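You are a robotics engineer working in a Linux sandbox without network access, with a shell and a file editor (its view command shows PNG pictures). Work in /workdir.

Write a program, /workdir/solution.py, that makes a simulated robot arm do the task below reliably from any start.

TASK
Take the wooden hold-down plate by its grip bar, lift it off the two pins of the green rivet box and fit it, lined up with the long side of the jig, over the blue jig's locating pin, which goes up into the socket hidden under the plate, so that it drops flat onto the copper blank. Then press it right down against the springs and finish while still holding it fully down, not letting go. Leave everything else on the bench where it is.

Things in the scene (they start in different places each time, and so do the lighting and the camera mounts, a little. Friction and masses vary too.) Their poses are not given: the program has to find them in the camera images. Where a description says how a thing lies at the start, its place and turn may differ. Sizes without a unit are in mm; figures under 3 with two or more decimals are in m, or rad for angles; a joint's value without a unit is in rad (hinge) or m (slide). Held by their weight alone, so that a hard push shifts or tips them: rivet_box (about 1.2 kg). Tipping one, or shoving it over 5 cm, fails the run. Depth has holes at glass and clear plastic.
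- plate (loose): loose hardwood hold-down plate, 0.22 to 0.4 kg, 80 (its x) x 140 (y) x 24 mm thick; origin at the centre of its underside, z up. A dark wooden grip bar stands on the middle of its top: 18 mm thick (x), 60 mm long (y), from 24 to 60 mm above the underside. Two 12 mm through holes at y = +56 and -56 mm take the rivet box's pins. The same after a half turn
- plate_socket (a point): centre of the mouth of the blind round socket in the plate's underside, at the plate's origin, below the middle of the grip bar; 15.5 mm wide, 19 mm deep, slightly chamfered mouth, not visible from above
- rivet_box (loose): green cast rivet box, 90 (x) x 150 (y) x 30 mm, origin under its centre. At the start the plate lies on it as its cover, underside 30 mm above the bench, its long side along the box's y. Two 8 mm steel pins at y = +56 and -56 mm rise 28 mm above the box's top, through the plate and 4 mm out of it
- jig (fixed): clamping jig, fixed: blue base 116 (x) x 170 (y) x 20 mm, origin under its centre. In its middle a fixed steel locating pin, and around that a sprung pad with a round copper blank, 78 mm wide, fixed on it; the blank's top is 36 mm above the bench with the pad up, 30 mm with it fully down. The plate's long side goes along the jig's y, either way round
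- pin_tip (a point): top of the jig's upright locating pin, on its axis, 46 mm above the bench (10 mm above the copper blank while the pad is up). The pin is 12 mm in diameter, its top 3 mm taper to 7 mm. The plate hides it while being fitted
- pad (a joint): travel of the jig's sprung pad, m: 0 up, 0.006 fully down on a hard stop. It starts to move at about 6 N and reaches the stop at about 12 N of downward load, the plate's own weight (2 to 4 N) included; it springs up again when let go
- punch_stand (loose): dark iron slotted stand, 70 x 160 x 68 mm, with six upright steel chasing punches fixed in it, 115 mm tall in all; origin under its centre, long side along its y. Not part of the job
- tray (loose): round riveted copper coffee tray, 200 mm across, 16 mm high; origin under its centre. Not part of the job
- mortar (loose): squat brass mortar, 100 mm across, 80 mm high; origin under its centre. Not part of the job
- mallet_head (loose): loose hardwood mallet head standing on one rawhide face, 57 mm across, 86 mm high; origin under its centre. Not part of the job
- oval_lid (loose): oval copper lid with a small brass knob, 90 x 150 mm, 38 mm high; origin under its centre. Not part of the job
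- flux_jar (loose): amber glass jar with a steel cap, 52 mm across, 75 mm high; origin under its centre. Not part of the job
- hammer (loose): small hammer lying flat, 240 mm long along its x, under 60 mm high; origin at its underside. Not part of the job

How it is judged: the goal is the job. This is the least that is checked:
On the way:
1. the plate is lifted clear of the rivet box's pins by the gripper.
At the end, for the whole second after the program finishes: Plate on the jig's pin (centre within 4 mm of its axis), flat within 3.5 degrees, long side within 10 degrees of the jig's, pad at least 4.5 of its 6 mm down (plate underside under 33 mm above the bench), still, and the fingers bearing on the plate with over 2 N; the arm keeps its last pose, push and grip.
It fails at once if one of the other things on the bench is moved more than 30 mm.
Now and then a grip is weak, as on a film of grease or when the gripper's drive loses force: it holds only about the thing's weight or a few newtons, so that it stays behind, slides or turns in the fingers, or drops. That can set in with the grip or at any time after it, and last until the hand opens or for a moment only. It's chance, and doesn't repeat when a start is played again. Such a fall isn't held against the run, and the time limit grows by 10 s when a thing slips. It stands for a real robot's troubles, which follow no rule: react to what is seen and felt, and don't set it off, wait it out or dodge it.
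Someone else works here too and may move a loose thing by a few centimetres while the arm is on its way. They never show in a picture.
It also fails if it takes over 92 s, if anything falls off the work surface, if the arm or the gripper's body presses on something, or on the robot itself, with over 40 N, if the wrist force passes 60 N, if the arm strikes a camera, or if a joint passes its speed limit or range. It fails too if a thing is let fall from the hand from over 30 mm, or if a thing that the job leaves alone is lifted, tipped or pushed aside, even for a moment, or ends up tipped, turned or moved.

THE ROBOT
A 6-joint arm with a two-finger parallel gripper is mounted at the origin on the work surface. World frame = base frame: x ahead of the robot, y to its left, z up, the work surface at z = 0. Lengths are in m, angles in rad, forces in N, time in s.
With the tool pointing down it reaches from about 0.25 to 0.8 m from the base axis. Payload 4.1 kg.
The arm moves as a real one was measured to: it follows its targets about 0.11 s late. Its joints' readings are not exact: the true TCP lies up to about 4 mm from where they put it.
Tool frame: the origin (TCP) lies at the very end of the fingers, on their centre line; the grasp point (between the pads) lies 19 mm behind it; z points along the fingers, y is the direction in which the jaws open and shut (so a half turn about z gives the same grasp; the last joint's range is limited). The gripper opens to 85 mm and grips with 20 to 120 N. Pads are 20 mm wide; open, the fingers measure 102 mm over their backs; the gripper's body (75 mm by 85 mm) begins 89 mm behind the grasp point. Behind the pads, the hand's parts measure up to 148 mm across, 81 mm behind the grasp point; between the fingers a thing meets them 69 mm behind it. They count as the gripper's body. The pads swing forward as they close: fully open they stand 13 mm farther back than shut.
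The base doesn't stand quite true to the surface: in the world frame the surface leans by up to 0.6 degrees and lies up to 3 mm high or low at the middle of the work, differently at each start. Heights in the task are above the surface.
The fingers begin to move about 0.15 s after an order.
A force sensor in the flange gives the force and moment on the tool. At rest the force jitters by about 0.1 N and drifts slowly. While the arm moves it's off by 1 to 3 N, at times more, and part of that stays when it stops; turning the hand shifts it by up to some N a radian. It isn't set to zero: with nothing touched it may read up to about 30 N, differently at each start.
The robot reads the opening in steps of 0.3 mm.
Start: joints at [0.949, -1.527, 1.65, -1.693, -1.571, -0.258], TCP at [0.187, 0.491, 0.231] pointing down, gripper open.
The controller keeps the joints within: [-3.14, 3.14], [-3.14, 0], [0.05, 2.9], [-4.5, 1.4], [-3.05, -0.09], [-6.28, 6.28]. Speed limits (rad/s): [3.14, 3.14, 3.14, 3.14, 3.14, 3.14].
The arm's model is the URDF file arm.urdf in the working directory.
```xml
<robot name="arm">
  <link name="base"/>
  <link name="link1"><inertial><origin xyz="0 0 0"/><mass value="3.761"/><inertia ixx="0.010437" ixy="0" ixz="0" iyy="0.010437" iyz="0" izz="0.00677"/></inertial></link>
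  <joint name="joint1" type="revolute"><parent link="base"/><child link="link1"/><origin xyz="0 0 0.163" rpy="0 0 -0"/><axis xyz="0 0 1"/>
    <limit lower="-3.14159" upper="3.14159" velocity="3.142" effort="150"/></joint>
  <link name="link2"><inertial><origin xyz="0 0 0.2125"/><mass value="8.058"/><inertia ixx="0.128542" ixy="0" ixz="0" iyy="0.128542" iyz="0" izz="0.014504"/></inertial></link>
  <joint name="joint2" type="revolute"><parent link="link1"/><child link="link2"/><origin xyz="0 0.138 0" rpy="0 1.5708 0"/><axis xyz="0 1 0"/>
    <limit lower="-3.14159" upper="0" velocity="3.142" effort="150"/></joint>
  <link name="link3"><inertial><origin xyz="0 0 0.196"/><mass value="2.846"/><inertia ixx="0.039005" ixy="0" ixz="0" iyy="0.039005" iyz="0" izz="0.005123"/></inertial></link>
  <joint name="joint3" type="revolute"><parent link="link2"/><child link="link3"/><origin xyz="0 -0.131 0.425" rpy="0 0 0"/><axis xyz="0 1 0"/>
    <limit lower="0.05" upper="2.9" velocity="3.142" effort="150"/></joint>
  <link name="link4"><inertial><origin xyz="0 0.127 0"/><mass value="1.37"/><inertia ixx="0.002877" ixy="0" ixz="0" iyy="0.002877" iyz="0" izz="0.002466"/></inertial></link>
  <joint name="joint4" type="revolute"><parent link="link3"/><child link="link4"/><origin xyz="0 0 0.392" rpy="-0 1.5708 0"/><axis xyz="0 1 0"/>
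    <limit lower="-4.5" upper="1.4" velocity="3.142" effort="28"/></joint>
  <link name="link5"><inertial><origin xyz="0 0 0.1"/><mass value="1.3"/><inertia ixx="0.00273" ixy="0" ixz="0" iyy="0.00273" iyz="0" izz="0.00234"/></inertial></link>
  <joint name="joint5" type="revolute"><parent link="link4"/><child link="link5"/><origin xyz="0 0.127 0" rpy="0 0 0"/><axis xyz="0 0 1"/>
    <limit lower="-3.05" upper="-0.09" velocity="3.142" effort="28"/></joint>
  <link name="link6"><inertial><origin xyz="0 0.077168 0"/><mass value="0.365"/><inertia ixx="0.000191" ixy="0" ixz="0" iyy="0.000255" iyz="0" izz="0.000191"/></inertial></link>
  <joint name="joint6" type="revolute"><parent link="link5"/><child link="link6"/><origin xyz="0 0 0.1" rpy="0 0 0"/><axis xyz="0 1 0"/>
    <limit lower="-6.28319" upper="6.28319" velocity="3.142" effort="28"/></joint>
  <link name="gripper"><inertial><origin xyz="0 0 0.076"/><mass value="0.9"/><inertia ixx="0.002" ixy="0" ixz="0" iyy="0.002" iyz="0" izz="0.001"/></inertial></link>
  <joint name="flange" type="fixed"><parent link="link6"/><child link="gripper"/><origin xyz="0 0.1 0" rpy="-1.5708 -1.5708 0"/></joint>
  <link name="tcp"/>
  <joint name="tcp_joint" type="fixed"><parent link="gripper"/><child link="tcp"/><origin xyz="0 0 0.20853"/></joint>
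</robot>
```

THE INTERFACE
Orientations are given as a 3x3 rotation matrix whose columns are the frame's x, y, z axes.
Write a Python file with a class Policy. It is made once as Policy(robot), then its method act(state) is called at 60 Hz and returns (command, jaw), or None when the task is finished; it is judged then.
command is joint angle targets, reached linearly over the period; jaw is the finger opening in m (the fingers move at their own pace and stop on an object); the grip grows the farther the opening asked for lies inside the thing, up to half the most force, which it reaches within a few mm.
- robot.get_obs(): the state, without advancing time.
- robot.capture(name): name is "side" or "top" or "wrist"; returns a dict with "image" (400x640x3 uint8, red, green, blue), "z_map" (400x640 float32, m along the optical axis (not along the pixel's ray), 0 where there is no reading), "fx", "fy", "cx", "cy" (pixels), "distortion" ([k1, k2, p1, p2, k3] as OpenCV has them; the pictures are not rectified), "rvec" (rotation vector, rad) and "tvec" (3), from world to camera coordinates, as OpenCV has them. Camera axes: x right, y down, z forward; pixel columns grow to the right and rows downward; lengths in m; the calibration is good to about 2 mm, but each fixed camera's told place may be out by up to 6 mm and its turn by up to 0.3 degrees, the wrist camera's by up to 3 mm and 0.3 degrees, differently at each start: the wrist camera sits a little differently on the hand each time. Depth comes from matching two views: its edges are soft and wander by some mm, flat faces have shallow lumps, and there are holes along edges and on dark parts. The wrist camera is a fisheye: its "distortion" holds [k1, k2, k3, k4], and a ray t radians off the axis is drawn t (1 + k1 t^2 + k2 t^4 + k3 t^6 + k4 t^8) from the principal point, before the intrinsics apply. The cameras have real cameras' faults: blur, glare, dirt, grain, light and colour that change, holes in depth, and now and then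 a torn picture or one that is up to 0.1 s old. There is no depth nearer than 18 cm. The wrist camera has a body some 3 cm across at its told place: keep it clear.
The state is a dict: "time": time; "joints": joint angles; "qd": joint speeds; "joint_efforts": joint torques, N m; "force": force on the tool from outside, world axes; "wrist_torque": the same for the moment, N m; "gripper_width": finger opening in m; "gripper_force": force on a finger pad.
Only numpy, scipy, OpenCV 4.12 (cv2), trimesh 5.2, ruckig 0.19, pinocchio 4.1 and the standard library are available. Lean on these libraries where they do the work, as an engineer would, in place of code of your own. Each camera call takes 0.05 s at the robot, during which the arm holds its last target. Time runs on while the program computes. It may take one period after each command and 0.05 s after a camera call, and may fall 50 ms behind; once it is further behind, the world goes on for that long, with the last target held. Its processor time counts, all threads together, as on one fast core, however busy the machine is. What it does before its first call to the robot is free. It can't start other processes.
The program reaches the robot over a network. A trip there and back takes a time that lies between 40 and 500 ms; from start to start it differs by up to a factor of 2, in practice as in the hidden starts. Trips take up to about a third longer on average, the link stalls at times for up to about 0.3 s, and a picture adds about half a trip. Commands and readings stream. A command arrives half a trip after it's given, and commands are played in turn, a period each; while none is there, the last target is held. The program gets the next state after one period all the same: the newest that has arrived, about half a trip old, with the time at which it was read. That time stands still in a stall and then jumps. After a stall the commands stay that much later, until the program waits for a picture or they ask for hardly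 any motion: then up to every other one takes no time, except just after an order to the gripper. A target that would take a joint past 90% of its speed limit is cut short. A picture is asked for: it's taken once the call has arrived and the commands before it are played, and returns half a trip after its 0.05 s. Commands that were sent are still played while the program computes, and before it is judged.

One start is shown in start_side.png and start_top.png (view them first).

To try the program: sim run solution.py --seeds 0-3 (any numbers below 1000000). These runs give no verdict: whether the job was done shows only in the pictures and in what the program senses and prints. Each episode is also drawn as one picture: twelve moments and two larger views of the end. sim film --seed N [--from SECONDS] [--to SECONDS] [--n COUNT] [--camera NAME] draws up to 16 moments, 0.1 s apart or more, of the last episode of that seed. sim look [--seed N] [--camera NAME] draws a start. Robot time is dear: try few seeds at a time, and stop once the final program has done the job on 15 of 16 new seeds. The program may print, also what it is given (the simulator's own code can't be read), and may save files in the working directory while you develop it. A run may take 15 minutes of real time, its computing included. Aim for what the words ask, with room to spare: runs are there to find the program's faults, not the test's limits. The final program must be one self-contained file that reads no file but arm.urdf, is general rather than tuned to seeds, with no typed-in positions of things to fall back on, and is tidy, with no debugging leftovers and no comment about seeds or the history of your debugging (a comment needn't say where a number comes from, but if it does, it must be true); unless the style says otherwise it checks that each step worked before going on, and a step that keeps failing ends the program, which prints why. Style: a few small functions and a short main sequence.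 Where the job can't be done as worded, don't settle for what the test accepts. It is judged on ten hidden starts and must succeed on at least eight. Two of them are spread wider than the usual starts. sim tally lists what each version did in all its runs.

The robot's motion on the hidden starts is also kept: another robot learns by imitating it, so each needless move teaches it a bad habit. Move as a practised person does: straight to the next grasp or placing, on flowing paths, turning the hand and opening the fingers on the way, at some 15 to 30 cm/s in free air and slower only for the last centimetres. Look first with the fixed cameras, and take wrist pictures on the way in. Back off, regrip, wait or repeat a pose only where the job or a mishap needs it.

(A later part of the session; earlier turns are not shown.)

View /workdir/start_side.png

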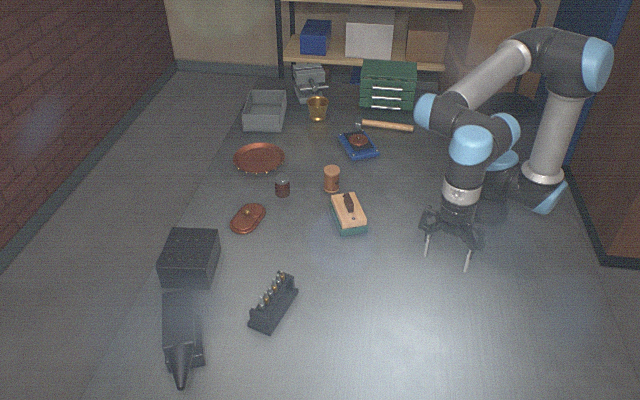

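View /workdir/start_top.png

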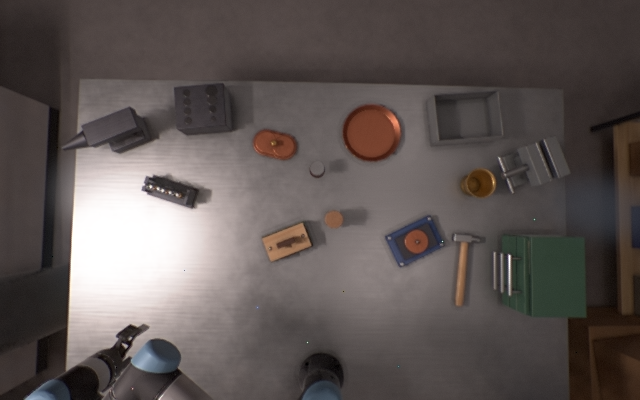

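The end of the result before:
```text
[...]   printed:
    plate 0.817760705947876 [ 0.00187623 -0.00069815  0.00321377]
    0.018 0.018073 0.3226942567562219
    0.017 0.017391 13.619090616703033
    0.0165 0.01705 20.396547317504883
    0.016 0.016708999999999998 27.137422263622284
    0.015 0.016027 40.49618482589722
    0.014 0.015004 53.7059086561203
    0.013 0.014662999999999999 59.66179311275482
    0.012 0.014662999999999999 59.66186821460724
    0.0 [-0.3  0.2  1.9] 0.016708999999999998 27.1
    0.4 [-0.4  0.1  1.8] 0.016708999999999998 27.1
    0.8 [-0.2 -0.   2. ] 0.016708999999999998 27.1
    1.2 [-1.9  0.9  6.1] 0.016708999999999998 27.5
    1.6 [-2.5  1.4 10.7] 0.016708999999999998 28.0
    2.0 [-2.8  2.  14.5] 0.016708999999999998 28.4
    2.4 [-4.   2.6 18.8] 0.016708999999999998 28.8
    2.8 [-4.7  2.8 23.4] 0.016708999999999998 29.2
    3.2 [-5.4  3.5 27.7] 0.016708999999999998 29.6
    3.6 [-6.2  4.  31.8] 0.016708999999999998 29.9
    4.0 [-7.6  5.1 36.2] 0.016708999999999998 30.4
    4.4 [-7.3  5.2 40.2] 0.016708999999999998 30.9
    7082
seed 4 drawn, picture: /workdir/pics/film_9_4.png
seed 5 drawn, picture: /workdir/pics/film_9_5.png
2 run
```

```bash
cd /workdir; cat > solution.py <<'E'
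"""Lift the hold-down plate off the rivet box, fit it over the jig's pin and press it down.

Things are found by their shape in the depth pictures: roughly with a fixed camera, then exactly
with the wrist camera. One wrist picture shows both the held plate and the jig, so the errors of
the camera's mount and of the joint readings cancel in the fit.
Poses are 4x4 matrices; units are m, rad, N and s.
"""
from collections import namedtuple

import cv2
import numpy as np
import pinocchio as pin
import ruckig
from numpy.linalg import inv, norm
from scipy.interpolate import BSpline
from scipy.optimize import least_squares
from scipy.spatial.transform import Rotation

DT = 1 / 60
ATTEMPTS = 6

# top: height of the main face. layers: nested rectangles, each (half size, lowest and highest
# height over that face); the second is the face itself, the third its lower surroundings.
# inset: how far inside the true edge the face seems to end in a wrist depth picture.
Shape = namedtuple("Shape", "top layers inset")
PLATE = Shape(0.024, [((0.009, 0.030), 0.010, 0.046), ((0.040, 0.070), -0.007, 0.007),
                      ((0.052, 0.082), -np.inf, -0.008)], 0.0006)
JIG = Shape(0.020, [((0.040, 0.062), 0.006, 0.028), ((0.058, 0.085), -0.008, 0.014),
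                    ((0.070, 0.097), -np.inf, -0.010)], 0.0012)
CELL = 0.005                       # grid of the shape search
WORK_CENTRE, WORK_REACH = np.array([0.5, 0.0, 0.0]), (0.42, 0.62)  # the bench within the arm's reach

# Heights of the plate's underside above the bench.
ON_BOX, CARRIED, ON_PIN_TIP, PAD_UP, PAD_DOWN = 0.030, 0.125, 0.046, 0.036, 0.030
LOOK_HEIGHT = 0.115                # of the fingertips, for the picture before the grasp
LOOK_ASIDE = np.array([-0.012, -0.025, 0.0])  # tool frame: lets the camera see the jig past the plate
JAW_OPEN, JAW_GRIP = 0.055, 0.0165  # the latter grips the 18 mm bar with about 20 N
PRESS_FORCE = 18.0                 # the pad meets its stop at about 12 N
LEAD = 0.002                       # how far a target may lie inside something hard (some 13 N/mm)
# The tool in the plate's frame: jaws across the bar, fingertips just over the plate's top, so that
# they bear on it if the bar slides while pressing.
GRASP = np.array([[0, 1, 0, 0], [1, 0, 0, 0], [0, 0, -1, PLATE.top + 0.0015], [0, 0, 0, 1.0]])


class Mishap(Exception):
    """A step did not work."""


# ---------------------------------------------------------------- geometry

def frame(xyz=(0, 0, 0), yaw=0.0):
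    pose = np.eye(4)
    pose[:3, :3], pose[:3, 3] = pin.exp3(np.array([0.0, 0.0, yaw])), xyz
    return pose


def raised(pose, height):
    return pose @ frame((0, 0, height))


def apply(pose, points):
    return points @ pose[:3, :3].T + pose[:3, 3]


def facing(pose, other):
    """The pose or its half turn about z, whichever is nearer to the other."""
    return pose if pose[:3, 0] @ other[:3, 0] > 0 else pose @ frame(yaw=np.pi)


def on_pin(plate, jig, highest):
    """Whether the plate lies centred, flat and lined up on the jig, no higher than given."""
    offset = inv(jig) @ facing(plate, jig)
    turn = np.degrees(pin.log3(offset[:3, :3]))
    return norm(offset[:2, 3]) < 0.0035 and offset[2, 3] < highest and norm(turn[:2]) < 3 and abs(turn[2]) < 6


# ---------------------------------------------------------------- seeing

class View:
    """A depth picture and its points in the world frame."""
    rays = {}

    def __init__(self, name, shot):
        self.depth = shot["z_map"]
        self.matrix = np.array([[shot["fx"], 0, shot["cx"]], [0, shot["fy"], shot["cy"]], [0, 0, 1]])
        self.distortion = np.asarray(shot["distortion"], float)
        self.lens, step = (cv2.fisheye, 2) if name == "wrist" else (cv2, 1)
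        self.to_camera = frame(np.ravel(shot["tvec"]))
        self.to_camera[:3, :3] = Rotation.from_rotvec(np.ravel(shot["rvec"])).as_matrix()
        if name not in self.rays:
            v, u = np.indices(self.depth.shape, float)[:, ::step, ::step]
            xy = self.lens.undistortPoints(np.dstack([u, v]).reshape(-1, 1, 2), self.matrix, self.distortion)
            self.rays[name] = np.c_[xy[:, 0], np.ones(len(xy))]
        z = self.depth[::step, ::step].ravel()
        self.points = apply(inv(self.to_camera), self.rays[name][z > 0] * z[z > 0, None])

    def beyond(self, points):
        """How far behind each of a 2-D array of points the seen surface lies; NaN without a reading."""
        local = apply(self.to_camera, points)
        pixels = self.lens.projectPoints(local.reshape(-1, 1, 3), np.zeros(3), np.zeros(3),
                                         self.matrix, self.distortion)[0]
        seen = cv2.remap(self.depth, pixels.reshape(*local.shape[:2], 2).astype(np.float32), None,
                         cv2.INTER_NEAREST)
        return np.where(seen > 0, seen - local[..., 2], np.nan)


def fit_plane(points, centre, normal, bands):
    """Refine a plane on the points within ever narrower bands; a frame on it near centre, z up."""
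    mean = centre
    for band in bands:
        near = points[abs((points - mean) @ normal) < band]
        if len(near) < 30:
            break
        mean, normal = near.mean(axis=0), np.linalg.eigh(np.cov(near.T))[1][:, 0]
    plane = frame(centre - (centre - mean) @ normal * normal)
    plane[:3, :3] = Rotation.align_vectors([normal * np.sign(normal[2])], [[0, 0, 1]])[0].as_matrix()
    return plane


def bench_plane(view, spot, reach):
    points = view.points[::4]
    points = points[(abs(points - spot)[:, :2] < reach).all(axis=1)]
    return fit_plane(points, spot, np.array([0, 0, 1.0]), (0.02, 0.01, 0.005, 0.003, 0.003))


def flat_faces(view, spot, reach, count):
    """The largest flat, roughly upward faces above the bench around a spot (RANSAC)."""
    rng = np.random.default_rng(0)
    points = view.points[(norm((view.points - spot)[:, :2], axis=1) < reach)
                         & (view.points[:, 2] > 0.014) & (view.points[:, 2] < 0.2)]
    for _ in range(count):
        if len(points) < 100:
            return
        sample = rng.permutation(points)[:1200]
        offsets = sample - sample[:80, None]
        distances = norm(offsets, axis=2)
        patches = offsets * (distances < 0.025)[..., None]
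        normals = np.linalg.eigh(patches.transpose(0, 2, 1) @ patches)[1][..., 0]
        support = (abs(offsets @ normals[..., None])[..., 0] < 0.004) & (distances < 0.08)
        best = np.argmax(support.sum(axis=1) * (abs(normals[:, 2]) > 0.7))
        around = norm(points - sample[best], axis=1) < 0.13
        plane = fit_plane(points[around], sample[support[best]].mean(axis=0), normals[best], (0.005, 0.004, 0.003))
        points = points[~around | (abs(apply(inv(plane), points)[:, 2]) > 0.007)]
        yield plane


def height_map(points, reach):
    """Mean height in each grid cell about the origin, small gaps filled; NaN where nothing is seen."""
    middle = (np.array(reach) / CELL).astype(int)
    columns, rows = 2 * middle + 1
    cells = np.rint(points[:, :2] / CELL).astype(int) + middle
    inside = ((cells >= 0) & (cells <= 2 * middle)).all(axis=1)
    index = cells[inside] @ [1, columns]
    sums = [np.bincount(index, weights, rows * columns).reshape(rows, columns).astype(float)
            for weights in (points[inside, 2], None)]
    total, count = (grid + 0.01 * cv2.blur(grid, (3, 3)) for grid in sums)
    return total / np.where(count > 1e-4, count, np.nan), middle


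def match(view, shape, plane, reach):
    """Best place and turn for a shape with its main face in the plane: (score up to 1, pose)."""
    heights, middle = height_map(apply(inv(plane), view.points), reach)
    # What is higher than both the layer and the main face may be hiding it, so counts less against it.
    votes = [np.select([np.isnan(heights), heights > max(high, 0.01), (heights < low) | (heights > high)],
                       [0, -0.3, -1], 1).astype(np.float32) for _, low, high in shape.layers]
    span = int(norm(shape.layers[-1][0]) / CELL)
    y, x = np.mgrid[-span:span + 1, -span:span + 1] * CELL
    best = -np.inf, plane
    for yaw in np.radians(np.arange(0, 180, 7.5)):
        u, v = abs(x * np.cos(yaw) + y * np.sin(yaw)), abs(y * np.cos(yaw) - x * np.sin(yaw))
        scores = inner = 0
        for (half, _, _), vote, weight in zip(shape.layers, votes, (0.2, 0.4, 0.4)):
            filled = np.clip(np.minimum(half[0] - u, half[1] - v) / CELL + 0.5, 0, 1).astype(np.float32)
            ring, inner = filled - inner, filled
            scores = scores + cv2.matchTemplate(vote, ring * (weight / ring.sum()), cv2.TM_CCORR)
        _, score, _, cell = cv2.minMaxLoc(scores)
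        if score > best[0]:
            best = score, plane @ frame((*(np.array(cell) + span - middle) * CELL, -shape.top), yaw)
    return best


def outline(half):
    """Points along the sides of a rectangle, and their outward normals."""
    points, normals = [], []
    for normal in np.array([[1, 0, 0], [-1, 0, 0], [0, 1, 0], [0, -1, 0]]):
        along = np.cross(normal, (0, 0, 1))
        end = abs(along[:2]) @ half - 0.005
        points += [normal * (*half, 0) + along * s for s in np.arange(-end, end, 0.003)]
        normals += [normal] * (len(points) - len(normals))
    return np.array(points), np.array(normals)


def trace(view, shape, pose):
    """Refine a pose on the places where the main face drops away; None if too few of them fit."""
    points, normals = outline(np.array(shape.layers[1][0]) - shape.inset)
    levers = np.c_[normals[:, :2], np.cross(points, normals)[:, 2]]
    steps = np.arange(-0.012, 0.012, 0.0005)
    for _ in range(3):
        gap = view.beyond(apply(raised(pose, shape.top), points[:, None] + normals[:, None] * steps[:, None]))
        run = np.cumsum(1 * (abs(gap) < 0.005) - (gap >= 0.005), axis=1)
        last_on, first_off = run.argmax(axis=1), len(steps) - run[:, ::-1].argmax(axis=1)
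        seen = (run.max(axis=1) > np.maximum(run[:, -1], 0) + 6) & (first_off - last_on < 8)
        if seen.sum() < 25:
            return None
        edges = (steps[last_on[seen]] + steps[first_off[seen]]) / 2
        fit = least_squares(lambda x: levers[seen] @ x - edges, np.zeros(3), loss="soft_l1", f_scale=0.0005)
        pose = pose @ frame((*fit.x[:2], 0), fit.x[2])
    fitting = abs(normals[seen][abs(fit.fun) < 0.002]).sum(axis=0)
    return pose if min(fitting[:2]) >= 10 and fitting.sum() > 0.7 * seen.sum() else None


def find_start(view):
    """The plate on its box and the jig, roughly, in a fixed camera's view."""
    bench = bench_plane(view, WORK_CENTRE, WORK_REACH)
    plate_score, plate = match(view, PLATE, raised(bench, ON_BOX + PLATE.top), WORK_REACH)
    jig_score, jig = match(view, JIG, raised(bench, JIG.top), WORK_REACH)
    return (plate, jig) if min(plate_score, jig_score) > 0.55 else None


def find_plate(view, spot, reach=0.13, faces=2):
    """The plate, at any height and tilt, around a spot."""
    found = [match(view, PLATE, plane, (0.17, 0.17)) for plane in flat_faces(view, spot, reach, faces)]
    score, plate = max(found, key=lambda one: one[0], default=(0, None))
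    return plate if score > 0.4 else None


def measure_plate(view, spot):
    plate = find_plate(view, spot)
    return None if plate is None else trace(view, PLATE, plate)


def measure_fit(view, spot, jig):
    """The held plate and the jig under it, which it partly hides."""
    plate = measure_plate(view, spot)
    plane = raised(bench_plane(view, jig[:3, 3], 0.2), JIG.top)
    jig = trace(view, JIG, match(view, JIG, plane, (0.15, 0.15))[1])
    return None if plate is None or jig is None else (plate, jig)


# ---------------------------------------------------------------- moving

class Arm:
    """Cartesian motion and sensing. Methods that take time yield one (joints, jaw) per period."""

    def __init__(self, robot):
        self.robot = robot
        self.model = pin.buildModelFromUrdf("arm.urdf")
        self.data, self.tool = self.model.createData(), self.model.getFrameId("tcp")
        self.state = robot.get_obs()
        self.joints, self.jaw = np.array(self.state["joints"]), self.state["gripper_width"]
        self.target = self.tool_pose(self.joints)
        self.tare()

    def tool_pose(self, joints):
        pin.framesForwardKinematics(self.model, self.data, np.asarray(joints))
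        return self.data.oMf[self.tool].homogeneous.copy()

    def tare(self):
        self.force_at_rest = np.array(self.state["force"])

    def push(self):
        return self.state["force"][2] - self.force_at_rest[2]

    def height_to_go(self):
        return self.tool_pose(self.state["joints"])[2, 3] - self.target[2, 3]

    def holding(self):
        return self.jaw == JAW_GRIP and self.state["gripper_force"] > 0.1

    def command(self, target):
        for _ in range(3):
            error = pin.log6(pin.SE3(inv(self.tool_pose(self.joints)) @ target)).vector
            jacobian = pin.computeFrameJacobian(self.model, self.data, self.joints, self.tool)
            self.joints = self.joints + np.linalg.solve(jacobian, error)
        self.target = target
        return self.joints, self.jaw

    def wait(self, seconds, until=lambda: False):
        """Keep still; returns whether the condition came true in time."""
        for _ in range(round(seconds / DT)):
            if until():
                return True
            yield self.joints, self.jaw
        return False

    def move(self, goal, via=(), speed=0.3, turn_after=0.0):
        """Flow along a spline to the goal; brake if a held plate is lost or something is hit."""
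        controls = np.array([self.target[:3, 3], *via, goal[:3, 3]])
        degree = min(2, len(controls) - 1)
        knots = np.r_[[0] * degree, np.linspace(0, 1, len(controls) - degree + 1), [1] * degree]
        path = BSpline(knots, controls, degree)(np.linspace(0, 1, 400))
        lengths = np.r_[0, np.cumsum(norm(np.diff(path, axis=0), axis=1) + 1e-7)]
        start = self.target[:3, :3]
        turn = pin.log3(start.T @ goal[:3, :3])
        turn_span = np.array([min(turn_after, 0.4 * lengths[-1]), 0.85 * lengths[-1]])

        timing, now, then = ruckig.Ruckig(1, DT), ruckig.InputParameter(1), ruckig.OutputParameter(1)
        now.target_position, now.max_acceleration, now.max_jerk = [lengths[-1]], [0.8], [5.0]
        now.max_velocity = [min(speed, np.ptp(turn_span) / (norm(turn) + 1e-3))]
        carrying, trouble, moving = self.jaw == JAW_GRIP, None, True
        while moving:
            if carrying and not self.holding():
                trouble = "the plate slipped out of the fingers"
            elif norm(self.state["force"] - self.force_at_rest) > 45:
                trouble = "the hand ran into something"
            if trouble:
                now.control_interface = ruckig.ControlInterface.Velocity
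            moving = timing.update(now, then) == ruckig.Result.Working
            then.pass_to_input(now)
            pose = frame([np.interp(then.new_position[0], lengths, axis) for axis in path.T])
            share = np.interp(then.new_position[0], turn_span, (0, 1))
            pose[:3, :3] = start @ pin.exp3(turn * share ** 2 * (3 - 2 * share))
            yield self.command(pose)
        if trouble:
            raise Mishap(trouble)

    def look(self, cameras, find, what):
        """Try the cameras in turn until find(view) gives something."""
        for name in cameras:
            if name == "wrist":
                yield from self.wait(0.2)  # the arm lags its targets and a picture can be old
            view = View(name, self.robot.capture(name))
            self.state = self.robot.get_obs()
            found = find(view)
            if found is not None:
                return found
        raise Mishap(f"cannot find {what}")


# ---------------------------------------------------------------- the job

def pick(arm, plate):
    """Go to the plate, measure it on the way in and grip its bar; returns its measured pose."""
    arm.jaw = JAW_OPEN
    grasp = facing(plate @ GRASP, arm.target)
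    hover = raised(grasp, -max(0.06, LOOK_HEIGHT - grasp[2, 3]))
    here, there = arm.target[:3, 3], hover[:3, 3]
    top = there[2] + min(0.06, norm((there - here)[:2]) / 3)
    yield from arm.move(hover, [(*here[:2], max(here[2], top)), (*there[:2], top)][int(here[2] > top):])
    plate = yield from arm.look(["wrist"] * 2, lambda view: measure_plate(view, plate[:3, 3]), "the plate")
    arm.tare()
    grasp = facing(plate @ GRASP, arm.target)
    yield from arm.move(grasp, [raised(grasp, -d)[:3, 3] for d in (0.058, 0.03)], speed=0.15)
    arm.jaw = JAW_GRIP
    gripped = yield from arm.wait(2, lambda: arm.state["gripper_force"] > 12 and arm.state["gripper_width"] < 0.019)
    if not gripped:
        arm.jaw = JAW_OPEN
        raise Mishap("no firm grip on the bar")
    return plate


def carry(arm, jig):
    """Lift the plate straight up and bring it over the jig; returns the measured plate and jig."""
    hover = facing(raised(jig, CARRIED) @ GRASP, arm.target) @ frame(LOOK_ASIDE)
    here, there = arm.target[:3, 3], hover[:3, 3]
    corner = np.array([*here[:2], there[2]])
    via = [(*here[:2], max(here[2], there[2] - 0.09)), corner, (corner + there) / 2]
    yield from arm.move(hover, via, speed=0.27, turn_after=0.07)
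    plate, jig = yield from arm.look(["wrist"] * 2, lambda view: measure_fit(view, there, jig), "plate and jig")
    arm.tare()
    if not arm.holding() or plate[2, 3] - jig[2, 3] < CARRIED - 0.04:
        raise Mishap("the plate is no longer in the hand")
    return plate, jig


def fit(arm, plate, jig):
    """Lower the socket onto the pin's tip and, once the tip is felt to be inside, down to the stop."""
    def tool_at(height):
        return raised(facing(jig, plate), height) @ grip

    grip = inv(plate) @ arm.target
    start = (inv(jig) @ plate)[2, 3]
    via = [tool_at(height)[:3, 3] for height in (start - 0.005, ON_PIN_TIP + 0.01)]
    yield from arm.move(tool_at(ON_PIN_TIP - LEAD), via, speed=0.15)
    felt = yield from arm.wait(2, lambda: arm.height_to_go() < 0.0006 or arm.push() > 9)
    if not felt or arm.push() > 9:
        raise Mishap("the socket missed the pin")
    yield from arm.move(tool_at(PAD_DOWN - 0.0015), speed=0.035)


def press(arm):
    """Creep down until the push is firm, never more than about LEAD ahead of the late readings."""
    for _ in range(round(15 / DT)):
        if not arm.holding():
            raise Mishap("the plate slipped out of the fingers")
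        if arm.push() > PRESS_FORCE:
            return
        room = LEAD + 3e-5 * arm.push() - arm.height_to_go()
        yield arm.command(frame((0, 0, -np.clip(room, 0, 0.005 * DT))) @ arm.target)
    raise Mishap("the plate meets no stop")


def check_seated(arm, jig):
    plate = yield from arm.look(["wrist"] * 3, lambda view: measure_plate(view, jig[:3, 3]), "the pressed plate")
    if not on_pin(plate, jig, PAD_DOWN + 0.0015):
        raise Mishap("the plate is not right down on the pin")


def find_lost_plate(arm):
    arm.jaw = JAW_OPEN
    spot = arm.target[:3, 3]
    return (yield from arm.look(["wrist", "top", "side"], lambda view: find_plate(view, spot, 0.3, 7), "the plate"))


def job(arm):
    plate = jig = None
    for _ in range(ATTEMPTS):
        try:
            if jig is None:
                plate, jig = yield from arm.look(["top", "side"], find_start, "plate and jig")
            if not arm.holding():
                plate = yield from pick(arm, (yield from find_lost_plate(arm)) if plate is None else plate)
            if plate is None or not on_pin(plate, jig, PAD_UP + 0.002):
                plate, jig = yield from carry(arm, jig)
                yield from fit(arm, plate, jig)
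            yield from press(arm)
            yield from check_seated(arm, jig)
            yield from press(arm)  # in case the bar slid during the picture
            print("The plate is on the pin and held right down.")
            return
        except Mishap as mishap:
            print(f"Mishap: {mishap}.")
            plate = None
    print(f"Giving up after {ATTEMPTS} attempts.")


class Policy:
    def __init__(self, robot):
        cv2.setNumThreads(1)
        self.arm = Arm(robot)
        self.commands = job(self.arm)

    def act(self, state):
        self.arm.state = state
        return next(self.commands, None)
E
cat > dev/t4.py <<'E'
import sys,pickle,glob,time; sys.path.insert(0,'.')
from solution import *
import solution as S_
cv2.setNumThreads(1)
def show(T): return None if T is None else ((T[:3,3]*1e3).round(1).tolist(), round(float(np.degrees(np.arctan2(T[1,0],T[0,0]))),1))
om=S_.match
def m(*a):
    r=om(*a); print('[%.2f]'%r[0],end=' '); return r
S_.match=m
for f in sorted(glob.glob('data/g*.pkl')):
    d=pickle.load(open(f,'rb'))
    for n in('top','side'):
        t=time.process_time(); v=View(n,d[n]); r=find_start(v); print(n,r and [show(x) for x in r],round(time.process_time()-t,2))
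        t=time.process_time(); print('   lost',show(find_plate(v,r[0][:3,3]+[.03,.1,0],.3,7)),round(time.process_time()-t,2))
        for k,(sh,h) in enumerate(((PLATE,.054),(JIG,.02))):
            v=View(n,d[n]); v.points=v.points[norm((v.points-r[k][:3,3])[:,:2],axis=1)>.1]; m(v,sh,raised(bench_plane(v,WORK_CENTRE,WORK_REACH),h),WORK_REACH)
        print('second best')
for f in ['data/p_4350.pkl','data/p_4348.pkl','data/p_4347.pkl']:
    S=pickle.load(open(f,'rb'))['shots']; print(f)
    p,j=find_start(View('top',S[0])); print()
    for i in (1,2,3,4,5):
        t=time.process_time(); s=S[i]; v=View('wrist',s)
        if i==1: print(show(measure_plate(v,p[:3,3])),end='')
        else:
            r=measure_fit(v,s['tcp'][:3,3],j); print(r and (show(inv(s['tcp'])@r[0]),show(r[1])),end='')
        print(round(time.process_time()-t,2))
E
OMP_NUM_THREADS=1 OPENBLAS_NUM_THREADS=1 python3 dev/t4.py
```

```text
[0.84] [0.83] top [([444.7, -225.0, 30.9], 7.5), ([520.0, 125.0, 1.3], 157.5)] 0.21
[0.37] [0.80] [0.42] [-0.07] [-0.03] [0.11] [0.09]    lost ([443.8, -229.2, 32.0], 7.5) 0.53
[0.29] [0.23] second best
[0.75] [0.72] side [([444.7, -229.9, 30.7], 7.5), ([515.0, 120.0, 0.5], 157.5)] 0.18
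[0.41] [0.45] [0.32] [-0.02] [0.24] [0.33] [0.00]    lost ([444.2, -227.5, 37.3], 7.7) 0.48
[0.35] [0.22] second best
[0.82] [0.83] top [([435.0, 264.8, 36.2], 150.0), ([490.0, -65.0, 4.0], 15.0)] 0.17
[0.80] [0.34] [-0.06] [0.10] [0.01] [-0.02] [0.16]    lost ([437.1, 263.2, 35.2], 150.0) 0.53
[0.25] [0.24] second best
[0.73] [0.64] side [([430.1, 254.8, 25.7], 150.0), ([485.0, -84.9, -7.2], 15.0)] 0.15
[0.71] [0.46] [-0.08] [0.04] [0.01] [0.50] [-0.08]    lost ([429.7, 258.2, 25.7], 150.0) 0.49
[0.36] [0.33] second best
[0.84] [0.84] top [([484.8, 284.8, 32.2], 150.0), ([505.0, -70.0, -0.1], 150.0)] 0.15
[0.83] [0.44] [0.47] [-0.05] [0.08] [0.09] [0.08]    lost ([483.4, 283.0, 31.4], 150.0) 0.51
[0.27] [0.25] second best
[0.74] [0.62] side [([489.9, 279.8, 23.6], 150.0), ([510.1, -69.9, -9.1], 150.0)] 0.14
[0.70] [-0.12] [0.09] [0.29] [0.16] [0.15] [-0.02]    lost ([489.3, 282.3, 26.9], 150.1) 0.47
[0.29] [0.29] second best
[0.86] [0.79] top [([405.2, -135.1, 28.2], 30.0), ([580.0, 200.0, -1.9], 172.5)] 0.16
[0.83] [0.16] [-0.03] [0.32] [-0.09] [0.15] [0.13]    lost ([403.7, -131.6, 28.3], 30.0) 0.48
[0.27] [0.25] second best
[0.63] [0.73] side [([405.3, -149.9, 29.2], 22.5), ([580.0, 180.0, -3.1], 172.5)] 0.14
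[0.35] [0.48] [0.23] [0.16] [0.14] [0.29] [0.06]    lost ([403.9, -147.5, 37.6], 21.9) 0.44
[0.37] [0.28] second best
data/p_4350.pkl
[0.82] [0.83] 
[0.74] [-0.07] ([427.3, 258.5, 35.6], 147.6)0.14
[0.54] [0.21] [0.25] (([2.5, 0.8, 30.4], 89.7), ([483.8, -70.8, 3.4], 16.4))0.19
[0.56] [0.21] [0.26] (([2.5, 0.7, 30.3], 89.6), ([483.8, -70.8, 3.4], 16.5))0.19
[0.56] [0.31] [0.28] (([2.6, 0.7, 30.4], 89.6), ([484.3, -70.6, 3.8], 16.5))0.19
[0.61] [0.33] [0.30] (([2.8, 0.3, 30.2], 89.6), ([484.3, -70.3, 3.6], 16.6))0.2
data/p_4348.pkl
[0.86] [0.79] 
[0.76] [-0.08] ([405.3, -142.9, 32.6], 31.7)0.13
[0.57] [0.26] [0.28] (([1.7, -2.0, 30.6], -90.3), ([580.0, 188.5, 2.1], 174.5))0.19
[0.54] [0.21] [0.28] (([1.8, -1.9, 30.5], -90.4), ([580.1, 188.6, 2.1], 174.5))0.18
[0.60] [0.30] [0.23] None0.19
[0.58] [0.39] [0.27] None0.19
data/p_4347.pkl
[0.84] [0.84] 
[0.75] [-0.06] ([475.5, 277.3, 31.9], 152.5)0.13
[0.61] [0.19] [0.24] (([1.5, 0.6, 30.4], -89.6), ([495.2, -70.5, -1.0], 150.2))0.19
[0.57] [0.20] [0.25] (([1.7, 0.7, 30.4], -89.7), ([494.9, -70.5, -1.0], 150.1))0.19
[0.61] [0.35] [0.29] (([1.7, 0.7, 30.3], -89.8), ([495.4, -70.2, -0.7], 150.0))0.19
[0.58] [0.29] [0.30] (([1.7, 0.3, 30.3], -89.9), ([495.1, -70.1, -0.9], 150.0))0.18
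```

```bash
cd /workdir; python3 - <<'E'
s=open('solution.py').read()
s=s.replace('''def find_plate(view, spot, reach=0.13, faces=2):''','''def find_plate(view, spot, reach, faces, least_score):''')
s=s.replace("return plate if score > 0.4 else None","return plate if score > least_score else None")
s=s.replace("plate = find_plate(view, spot)\n","plate = find_plate(view, spot, reach=0.13, faces=2, least_score=0.35)\n")
s=s.replace('''    return (yield from arm.look(["wrist", "top", "side"], lambda view: find_plate(view, spot, 0.3, 7), "the plate"))''','''    return (yield from arm.look(["wrist", "top", "side"], what="the plate",
                                find=lambda view: find_plate(view, spot, reach=0.3, faces=7, least_score=0.55)))''')
s=s.replace("[int(here[2] > top):]","")
s=s.replace('''def measure_fit(view, spot, jig):
    """The held plate and the jig under it, which it partly hides."""
    plate = measure_plate(view, spot)
    plane = raised(bench_plane(view, jig[:3, 3], 0.2), JIG.top)
    jig = trace(view, JIG, match(view, JIG, plane, (0.15, 0.15))[1])
    return None if plate is None or jig is None else (plate, jig)
''','''def measure_fit(view, spot, rough_jig):
    """The held plate and the jig under it, which it partly hides."""
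    plate = measure_plate(view, spot)
    plane = raised(bench_plane(view, rough_jig[:3, 3], 0.2), JIG.top)
    jig = trace(view, JIG, match(view, JIG, plane, (0.14, 0.14))[1])
    if plate is None or jig is None or abs(jig[:3, 0] @ rough_jig[:3, 0]) < 0.95:
        return None
    return plate, jig
''')
open('solution.py','w').write(s)
E
cat > dev/tail.py <<'E'

import pickle, os
_P=Policy; LOG=[]; SHOTS=[]; TAG=['']
def _sh(T): return None if T is None else '%s yaw %.1f tilt %.1f'%((T[:3,3]*1e3).round(1),np.degrees(np.arctan2(T[1,0],T[0,0])),np.degrees(np.arccos(min(1,abs(T[2,2])))))
def _wrap(n):
    f=globals()[n]
    def g(arm,*a):
        TAG[0]=n; r=yield from f(arm,*a)
        out='%.2f %s done; F %s grip %.1f'%(arm.state['time'],n,(arm.state['force']-arm.force_at_rest).round(1),arm.state['gripper_force'])
        if n=='carry': out+=' inhand '+_sh(inv(arm.target)@r[0])+' jig moved '+_sh(inv(a[0])@facing(r[1],a[0]))
        if n=='pick': out+=' at '+_sh(r)+' moved '+_sh(inv(a[0])@facing(r,a[0]))
        if n=='find_lost_plate': out+=_sh(r)
        print(out); return r
    globals()[n]=g
for _n in 'pick carry fit press check_seated find_lost_plate'.split(): _wrap(_n)
_on=on_pin
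def on_pin(p,j,h):
    if h<.035: print('   final',_sh(inv(j)@facing(p,j)))
    return _on(p,j,h)
class _R:
    def __init__(s,r): s.r=r
    def get_obs(s): return s.r.get_obs()
    def capture(s,n):
        sh=s.r.capture(n); SHOTS.append(dict(sh,name=n,tag=TAG[0],cmd=s.arm.target.copy())); return sh
class Policy(_P):
    def __init__(s,robot):
        r=_R(robot); super().__init__(r); r.arm=s.arm
    def act(s,st):
        r=super().act(st); a=s.arm
        LOG.append(dict(st,cmd=a.target.copy(),tcp=a.tool_pose(st['joints']),jaw=a.jaw,tag=TAG[0],f=st['force']-a.force_at_rest))
        if r is None:
            pickle.dump(dict(log=LOG,shots=SHOTS),open('/workdir/data/r_%d.pkl'%os.getpid(),'wb')); print('pid',os.getpid(),'shots',len(SHOTS))
        return r
E
cat > dev/go.sh <<'E'
cd /workdir; cat solution.py dev/tail.py $2 > dev/dbg.py; sim run dev/dbg.py --seeds $1
E
bash dev/go.sh 0-3
```

```text
seed 0: ran (11.27 s, 0.32 s of it while the program computed)
  peaks (forces smoothed over 0.04 s; joint_speed as a share of its limit): {'wrist_N': 29.95, 'joint_speed': 0.56}
  printed:
    4.31 pick done; F [-0.7 -0.3  2.1] grip 22.2 at [427.5 258.5  35.6] yaw 147.9 tilt 0.3 moved [ 3.4  9.2 -0.5] yaw -2.1 tilt 0.5
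    6.97 carry done; F [0. 0. 0.] grip 22.7 inhand [ 0.6  0.7 25.8] yaw 90.0 tilt 0.1 jig moved [-8.1 -3.8 -0.8] yaw 1.5 tilt 0.6
    8.91 fit done; F [-0.1 -1.2  0.6] grip 22.7
    9.16 press done; F [-5.9  1.6 28. ] grip 25.6
       final [ 1.  -0.6 30.4] yaw 0.1 tilt 0.1
    9.78 check_seated done; F [-6.9  1.8 32.4] grip 26.1
    9.78 press done; F [-6.9  1.8 32.4] grip 26.1
    The plate is on the pin and held right down.
    pid 8689 shots 4
seed 1: ran (14.41 s, 0.41 s of it while the program computed)
  peaks (forces smoothed over 0.04 s; joint_speed as a share of its limit): {'wrist_N': 21.0, 'joint_speed': 0.5}
  printed:
    5.72 pick done; F [-3.6  2.2 13. ] grip 12.9 at [ 405.2 -142.8   32.6] yaw 31.9 tilt 0.8 moved [-3.9 -6.6  4.4] yaw 1.9 tilt 0.6
    9.52 carry done; F [0. 0. 0.] grip 22.6 inhand [-0.  -2.1 26.1] yaw -90.3 tilt 0.2 jig moved [-1.2 11.4  4.1] yaw 2.0 tilt 0.7
    11.58 fit done; F [0.5 0.6 0.5] grip 22.6
    12.05 press done; F [-3.7 -0.2 18.1] grip 24.5
       final [-0.7  0.1 29.9] yaw -0.2 tilt 0.1
    12.86 check_seated done; F [-5.1 -0.3 24.6] grip 25.0
    12.86 press done; F [-5.1 -0.3 24.6] grip 25.0
    The plate is on the pin and held right down.
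    pid 8687 shots 5
seed 2: ran (11.52 s, 0.34 s of it while the program computed)
  peaks (forces smoothed over 0.04 s; joint_speed as a share of its limit): {'wrist_N': 27.15, 'joint_speed': 0.19}
  printed:
    4.45 pick done; F [0.7 0.  3.3] grip 18.6 at [475.6 277.2  31.9] yaw 152.6 tilt 0.2 moved [ 4.3 11.2 -0.2] yaw 2.6 tilt 0.5
    7.13 carry done; F [0. 0. 0.] grip 23.2 inhand [ 0.6  0.5 25.9] yaw -90.0 tilt 0.0 jig moved [ 8.6  5.8 -0.8] yaw -0.0 tilt 0.4
    9.10 fit done; F [-0.1 -0.3  0.4] grip 23.2
    9.38 press done; F [-6.   2.  26.2] grip 26.0
       final [-0.8  0.1 30. ] yaw -0.1 tilt 0.0
    10.02 check_seated done; F [-7.1  2.1 29.5] grip 25.9
    10.02 press done; F [-7.1  2.1 29.5] grip 25.9
    The plate is on the pin and held right down.
    pid 8690 shots 4
seed 3: ran (12.52 s, 0.32 s of it while the program computed)
  peaks (forces smoothed over 0.04 s; joint_speed as a share of its limit): {'wrist_N': 26.43, 'joint_speed': 0.4}
  printed:
    5.59 pick done; F [-1.4  0.1  1.5] grip 17.7 at [ 441.1 -221.1   27.5] yaw 6.3 tilt 0.2 moved [-3.1  4.3 -3.4] yaw -1.2 tilt 0.4
    8.27 carry done; F [0. 0. 0.] grip 22.5 inhand [ 0.5 -0.1 25.8] yaw -90.2 tilt 0.1 jig moved [ 7.1 -0.  -2.1] yaw -0.4 tilt 0.3
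    10.19 fit done; F [-0.   0.6  0.4] grip 22.5
    10.43 press done; F [-7.6  0.5 27.4] grip 25.5
       final [-0.8 -0.5 30.3] yaw -0.1 tilt 0.1
    11.03 check_seated done; F [-7.5  0.1 29. ] grip 25.5
    11.03 press done; F [-7.5  0.1 29. ] grip 25.5
    The plate is on the pin and held right down.
    pid 8686 shots 4
seed 0 drawn, picture: /workdir/pics/film_13_0.png
seed 1 drawn, picture: /workdir/pics/film_13_1.png
seed 2 drawn, picture: /workdir/pics/film_13_2.png
seed 3 drawn, picture: /workdir/pics/film_13_3.png
4 run
```

View /workdir/pics/film_13_1.png

```bash
cd /workdir; cat > dev/lg.py <<'E'
import pickle,numpy as np,sys
d=pickle.load(open('/workdir/data/r_%s.pkl'%sys.argv[1],'rb')); a,b,k=map(float,sys.argv[2:5])
print([(s['name'],s['tag']) for s in d['shots']])
for l in [l for l in d['log'] if a<=l['time']<=b][::int(k)]: print(l['tag'],round(l['time'],2),(l['cmd'][:3,3]*1e3).round(1),(l['tcp'][:3,3]*1e3).round(1),l['f'].round(1),round(l['gripper_width']*1e3,1),round(l['gripper_force'],1))
E
python3 dev/lg.py 8687 9.4 13 4; python3 dev/lg.py 8689 6.9 10 4; sim tally
```

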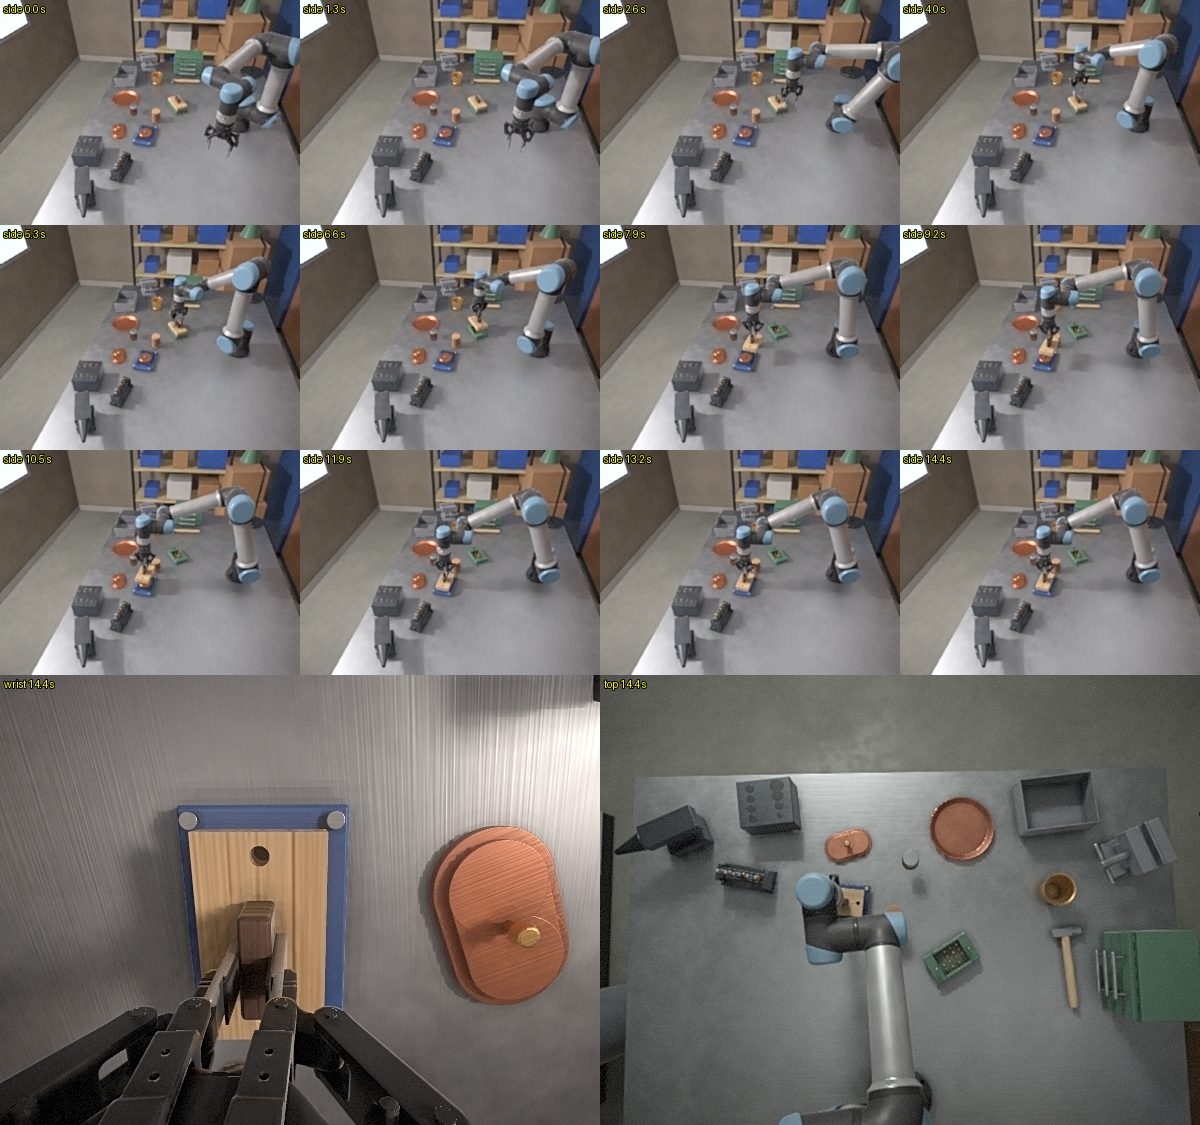

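```text
[('top', ''), ('wrist', 'pick'), ('wrist', 'carry'), ('wrist', 'carry'), ('wrist', 'check_seated')]
fit 9.63 [555.  190.7 148.7] [554.7 190.7 148.4] [ 0.3  0.1 -0.3] 17.1 22.6
fit 9.7 [555.8 190.7 148.6] [554.7 190.7 148.4] [-0.1 -0.  -0. ] 17.1 22.6
fit 9.77 [558.7 190.5 147.9] [554.7 190.7 148.4] [ 0.2 -0.1  0. ] 17.1 22.6
fit 9.83 [564.7 190.2 145.9] [554.7 190.7 148.4] [ 0.1 -0.  -0.1] 17.1 22.6
fit 9.9 [572.2 189.8 141.3] [554.7 190.7 148.4] [ 0.  -0.2  0. ] 17.1 22.6
fit 9.97 [578.5 189.4 133.7] [554.7 190.7 148.4] [-0.  -0.1 -0.1] 17.1 22.6
fit 10.03 [582.  189.2 124.4] [554.7 190.7 148.4] [ 0.  -0.  -0.1] 17.1 22.6
fit 10.1 [582.9 189.1 114.5] [554.9 190.7 148.4] [-0.2  0.1 -0.2] 17.1 22.6
fit 10.17 [582.8 189.  104.5] [555.9 190.6 148.2] [-0.7  0.3  0.7] 17.1 22.6
fit 10.23 [582.7 188.9  94.5] [558.8 190.5 147.4] [-1.   0.1  1.1] 17.1 22.6
fit 10.3 [582.6 188.9  85.1] [564.2 190.3 145.5] [ 0.5 -0.2  0.9] 17.1 22.6
fit 10.37 [582.5 188.8  77.8] [571.  189.9 141.3] [0.6 0.  1.6] 17.1 22.6
fit 10.43 [582.5 188.8  73.7] [576.9 189.5 134.3] [1.  0.4 1.8] 17.1 22.6
fit 10.5 [582.5 188.8  72.3] [580.6 189.2 125.3] [1.7 0.3 0.1] 17.1 22.6
fit 10.57 [582.5 188.8  72.1] [582.1 189.1 115.7] [ 0.8  0.6 -1.1] 17.1 22.6
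fit 10.63 [582.5 188.8  72.1] [582.5 189.  106.4] [ 0.7  0.3 -0.2] 17.1 22.6
fit 10.7 [582.5 188.8  72.1] [582.5 188.9  97. ] [0.3 0.3 0.8] 17.1 22.6
fit 10.77 [582.5 188.8  72.1] [582.4 188.9  87.7] [-0.2  0.9 -0.6] 17.1 22.6
fit 10.83 [582.5 188.8  72.1] [582.2 188.8  80.1] [-0.2  1.4 -0.5] 17.1 22.6
fit 10.89 [582.5 188.8  72.1] [582.  188.7  75.5] [ 0.4  0.7 -0.9] 17.1 22.6
fit 10.97 [582.5 188.8  72.1] [582.1 188.7  72.7] [ 0.4  0.7 -0. ] 17.1 22.6
fit 11.03 [582.5 188.8  71.7] [582.1 188.7  72. ] [0.5 0.7 0.2] 17.1 22.6
fit 11.1 [582.4 188.8  69.8] [582.2 188.7  71.8] [0.5 0.6 0.3] 17.1 22.6
fit 11.16 [582.4 188.7  67.5] [582.2 188.7  71.8] [ 0.6  0.7 -0.1] 17.1 22.6
fit 11.23 [582.4 188.7  65.2] [582.2 188.7  71.8] [0.5 0.5 0.2] 17.1 22.6
fit 11.3 [582.4 188.7  62.9] [582.2 188.7  71.8] [0.5 0.7 0. ] 17.1 22.6
fit 11.37 [582.3 188.7  60.5] [582.2 188.7  71.8] [0.6 0.6 0.2] 17.1 22.6
fit 11.43 [582.3 188.7  58.2] [582.2 188.7  71.7] [0.2 0.7 0.3] 17.1 22.6
fit 11.49 [582.3 188.7  56.8] [582.3 188.7  71.4] [0.6 0.4 0.4] 17.1 22.6
fit 11.57 [582.3 188.7  56.6] [582.3 188.7  69.9] [0.4 0.4 0.1] 17.1 22.6
press 11.63 [582.3 188.7  56.6] [582.2 188.7  67.8] [0.1 0.4 0.3] 17.1 22.6
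press 11.69 [582.3 188.7  56.6] [582.2 188.7  65.8] [ 0.1  0.4 -0.2] 17.1 22.6
press 11.77 [582.3 188.7  56.6] [582.2 188.7  63.3] [-1.5  0.4  7.6] 17.1 23.4
press 11.83 [582.3 188.7  56.6] [582.4 188.7  61.4] [-1.6  0.1 10. ] 17.1 23.6
press 11.9 [582.3 188.7  56.6] [582.4 188.7  59.4] [-2.   0.5 11.6] 17.1 23.8
press 11.97 [582.3 188.7  56.4] [582.4 188.7  58. ] [-1.9 -0.1 12.2] 17.1 23.9
press 12.03 [582.3 188.7  56. ] [582.6 188.7  57.7] [-3.5 -0.3 17.9] 17.1 24.5
check_seated 12.1 [582.3 188.7  56. ] [582.7 188.7  57.7] [-3.3 -0.  17.7] 17.1 24.4
check_seated 12.17 [582.3 188.7  56. ] [582.7 188.7  57.7] [-3.4 -0.2 17.8] 17.1 24.4
check_seated 12.23 [582.3 188.7  56. ] [582.7 188.7  57.7] [-3.5 -0.1 17.8] 17.1 24.4
[('top', ''), ('wrist', 'pick'), ('wrist', 'carry'), ('wrist', 'check_seated')]
fit 7.08 [468.9 -84.1 154.4] [468.8 -84.  154.2] [ 0.  -0.1 -0. ] 17.1 22.7
fit 7.14 [469.5 -83.6 154.2] [468.8 -84.  154.2] [ 0.1 -0.1  0.1] 17.1 22.8
fit 7.21 [471.7 -81.7 153.1] [468.8 -84.  154.2] [-0.2 -0.1  0.1] 17.1 22.7
fit 7.28 [475.8 -78.3 149.8] [468.8 -84.  154.2] [ 0.1 -0.  -0.1] 17.1 22.7
fit 7.34 [479.9 -74.8 142.9] [468.8 -84.  154.2] [-0.  -0.2 -0. ] 17.1 22.7
fit 7.41 [482.5 -72.6 133.6] [468.8 -83.9 154.1] [-0.3 -0.2  0.2] 17.1 22.7
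fit 7.47 [483.5 -71.6 123.7] [469.3 -83.6 154. ] [-0.3 -0.5  0.1] 17.1 22.7
fit 7.53 [483.6 -71.5 113.7] [470.8 -82.4 153.3] [-0.4 -0.8  0.6] 17.1 22.7
fit 7.61 [483.5 -71.5 103.7] [474.4 -79.5 150.6] [-0.4 -1.   0.9] 17.1 22.7
fit 7.67 [483.4 -71.5  93.8] [478.2 -76.4 145. ] [-0.6 -0.6  1.2] 17.1 22.8
fit 7.73 [483.4 -71.5  84.6] [480.9 -74.1 138. ] [0.1 0.3 1.1] 17.1 22.8
fit 7.8 [483.3 -71.5  77.7] [482.6 -72.4 128.7] [0.6 0.  0.8] 17.1 22.8
fit 7.87 [483.3 -71.5  74.2] [483.3 -71.7 118.9] [ 0.4 -0.5  1.1] 17.1 22.7
fit 7.94 [483.3 -71.5  73.1] [483.4 -71.5 107.7] [-0.4 -0.4  1.1] 17.1 22.7
fit 8.01 [483.3 -71.5  73. ] [483.4 -71.5  97.8] [-0.3 -1.2  0.1] 17.1 22.7
fit 8.07 [483.3 -71.5  73. ] [483.2 -71.4  88.5] [ 0.1  0.1 -0.3] 17.1 22.7
fit 8.14 [483.3 -71.5  73. ] [483.  -71.4  80.9] [-0.6 -1.1 -0.3] 17.1 22.7
fit 8.21 [483.3 -71.5  73. ] [482.9 -71.3  76. ] [-0.8 -0.5  0.1] 17.1 22.7
fit 8.28 [483.3 -71.5  73. ] [483.  -71.4  73.8] [-0.  -0.8 -0.1] 17.1 22.7
fit 8.34 [483.3 -71.5  72.7] [483.  -71.4  73. ] [-0.4 -0.9  0.9] 17.1 22.7
fit 8.41 [483.2 -71.5  71.2] [483.  -71.4  72.8] [-0.3 -1.   0.7] 17.1 22.7
fit 8.47 [483.2 -71.5  68.9] [483.1 -71.4  72.8] [-0.2 -1.   0.9] 17.1 22.7
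fit 8.54 [483.2 -71.5  66.6] [483.1 -71.4  72.8] [-0.1 -0.9  0.8] 17.1 22.7
fit 8.61 [483.2 -71.5  64.3] [483.1 -71.4  72.8] [-0.3 -1.   0.8] 17.1 22.7
fit 8.68 [483.2 -71.5  61.9] [483.1 -71.4  72.5] [-0.2 -1.   0.8] 17.1 22.7
fit 8.74 [483.2 -71.5  59.6] [483.2 -71.5  71.5] [ 0.1 -0.9  1. ] 17.1 22.7
fit 8.81 [483.1 -71.5  57.9] [483.1 -71.5  69.6] [ 0.1 -0.8  0.4] 17.1 22.7
fit 8.87 [483.1 -71.5  57.5] [483.1 -71.5  67.6] [-0.3 -0.7  0.2] 17.1 22.7
press 8.94 [483.1 -71.5  57.5] [483.  -71.5  65.1] [-2.1 -0.1  6.7] 17.1 23.4
press 9.01 [483.1 -71.5  57.5] [483.3 -71.6  63.1] [-2.  -0.1  9.9] 17.1 23.7
press 9.07 [483.1 -71.5  57.5] [483.4 -71.6  61. ] [-2.5 -0.2 11.6] 17.1 23.9
press 9.14 [483.1 -71.5  57.3] [483.4 -71.6  59.2] [-2.6  0.6 13.9] 17.1 24.2
check_seated 9.21 [483.1 -71.5  57.3] [483.9 -71.8  59. ] [-6.4  1.4 29.3] 17.1 25.8
check_seated 9.28 [483.1 -71.5  57.3] [484.  -71.9  59. ] [-6.3  1.9 30.3] 17.1 25.9
check_seated 9.34 [483.1 -71.5  57.3] [484.1 -71.9  59. ] [-6.2  1.8 30. ] 17.1 25.9
version 1, dev/grab.py: 4 runs, on seeds 0-3; peak wrist force 0 N, highest fall 0 mm, largest shift of a thing to be left alone 0 mm
version 2, dev/probe.py: 3 runs, on seeds 0-2; peak wrist force 25 N, highest fall 0 mm, largest shift of a thing to be left alone 0 mm
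version 3, dev/probe2.py: 2 runs, on seeds 4-5; peak wrist force 50 N, highest fall 0 mm, largest shift of a thing to be left alone 0 mm
version 4, dev/dbg.py: 4 runs, on seeds 0-3; peak wrist force 30 N, highest fall 0 mm, largest shift of a thing to be left alone 0 mm
The program as it stands hasn't run.
```

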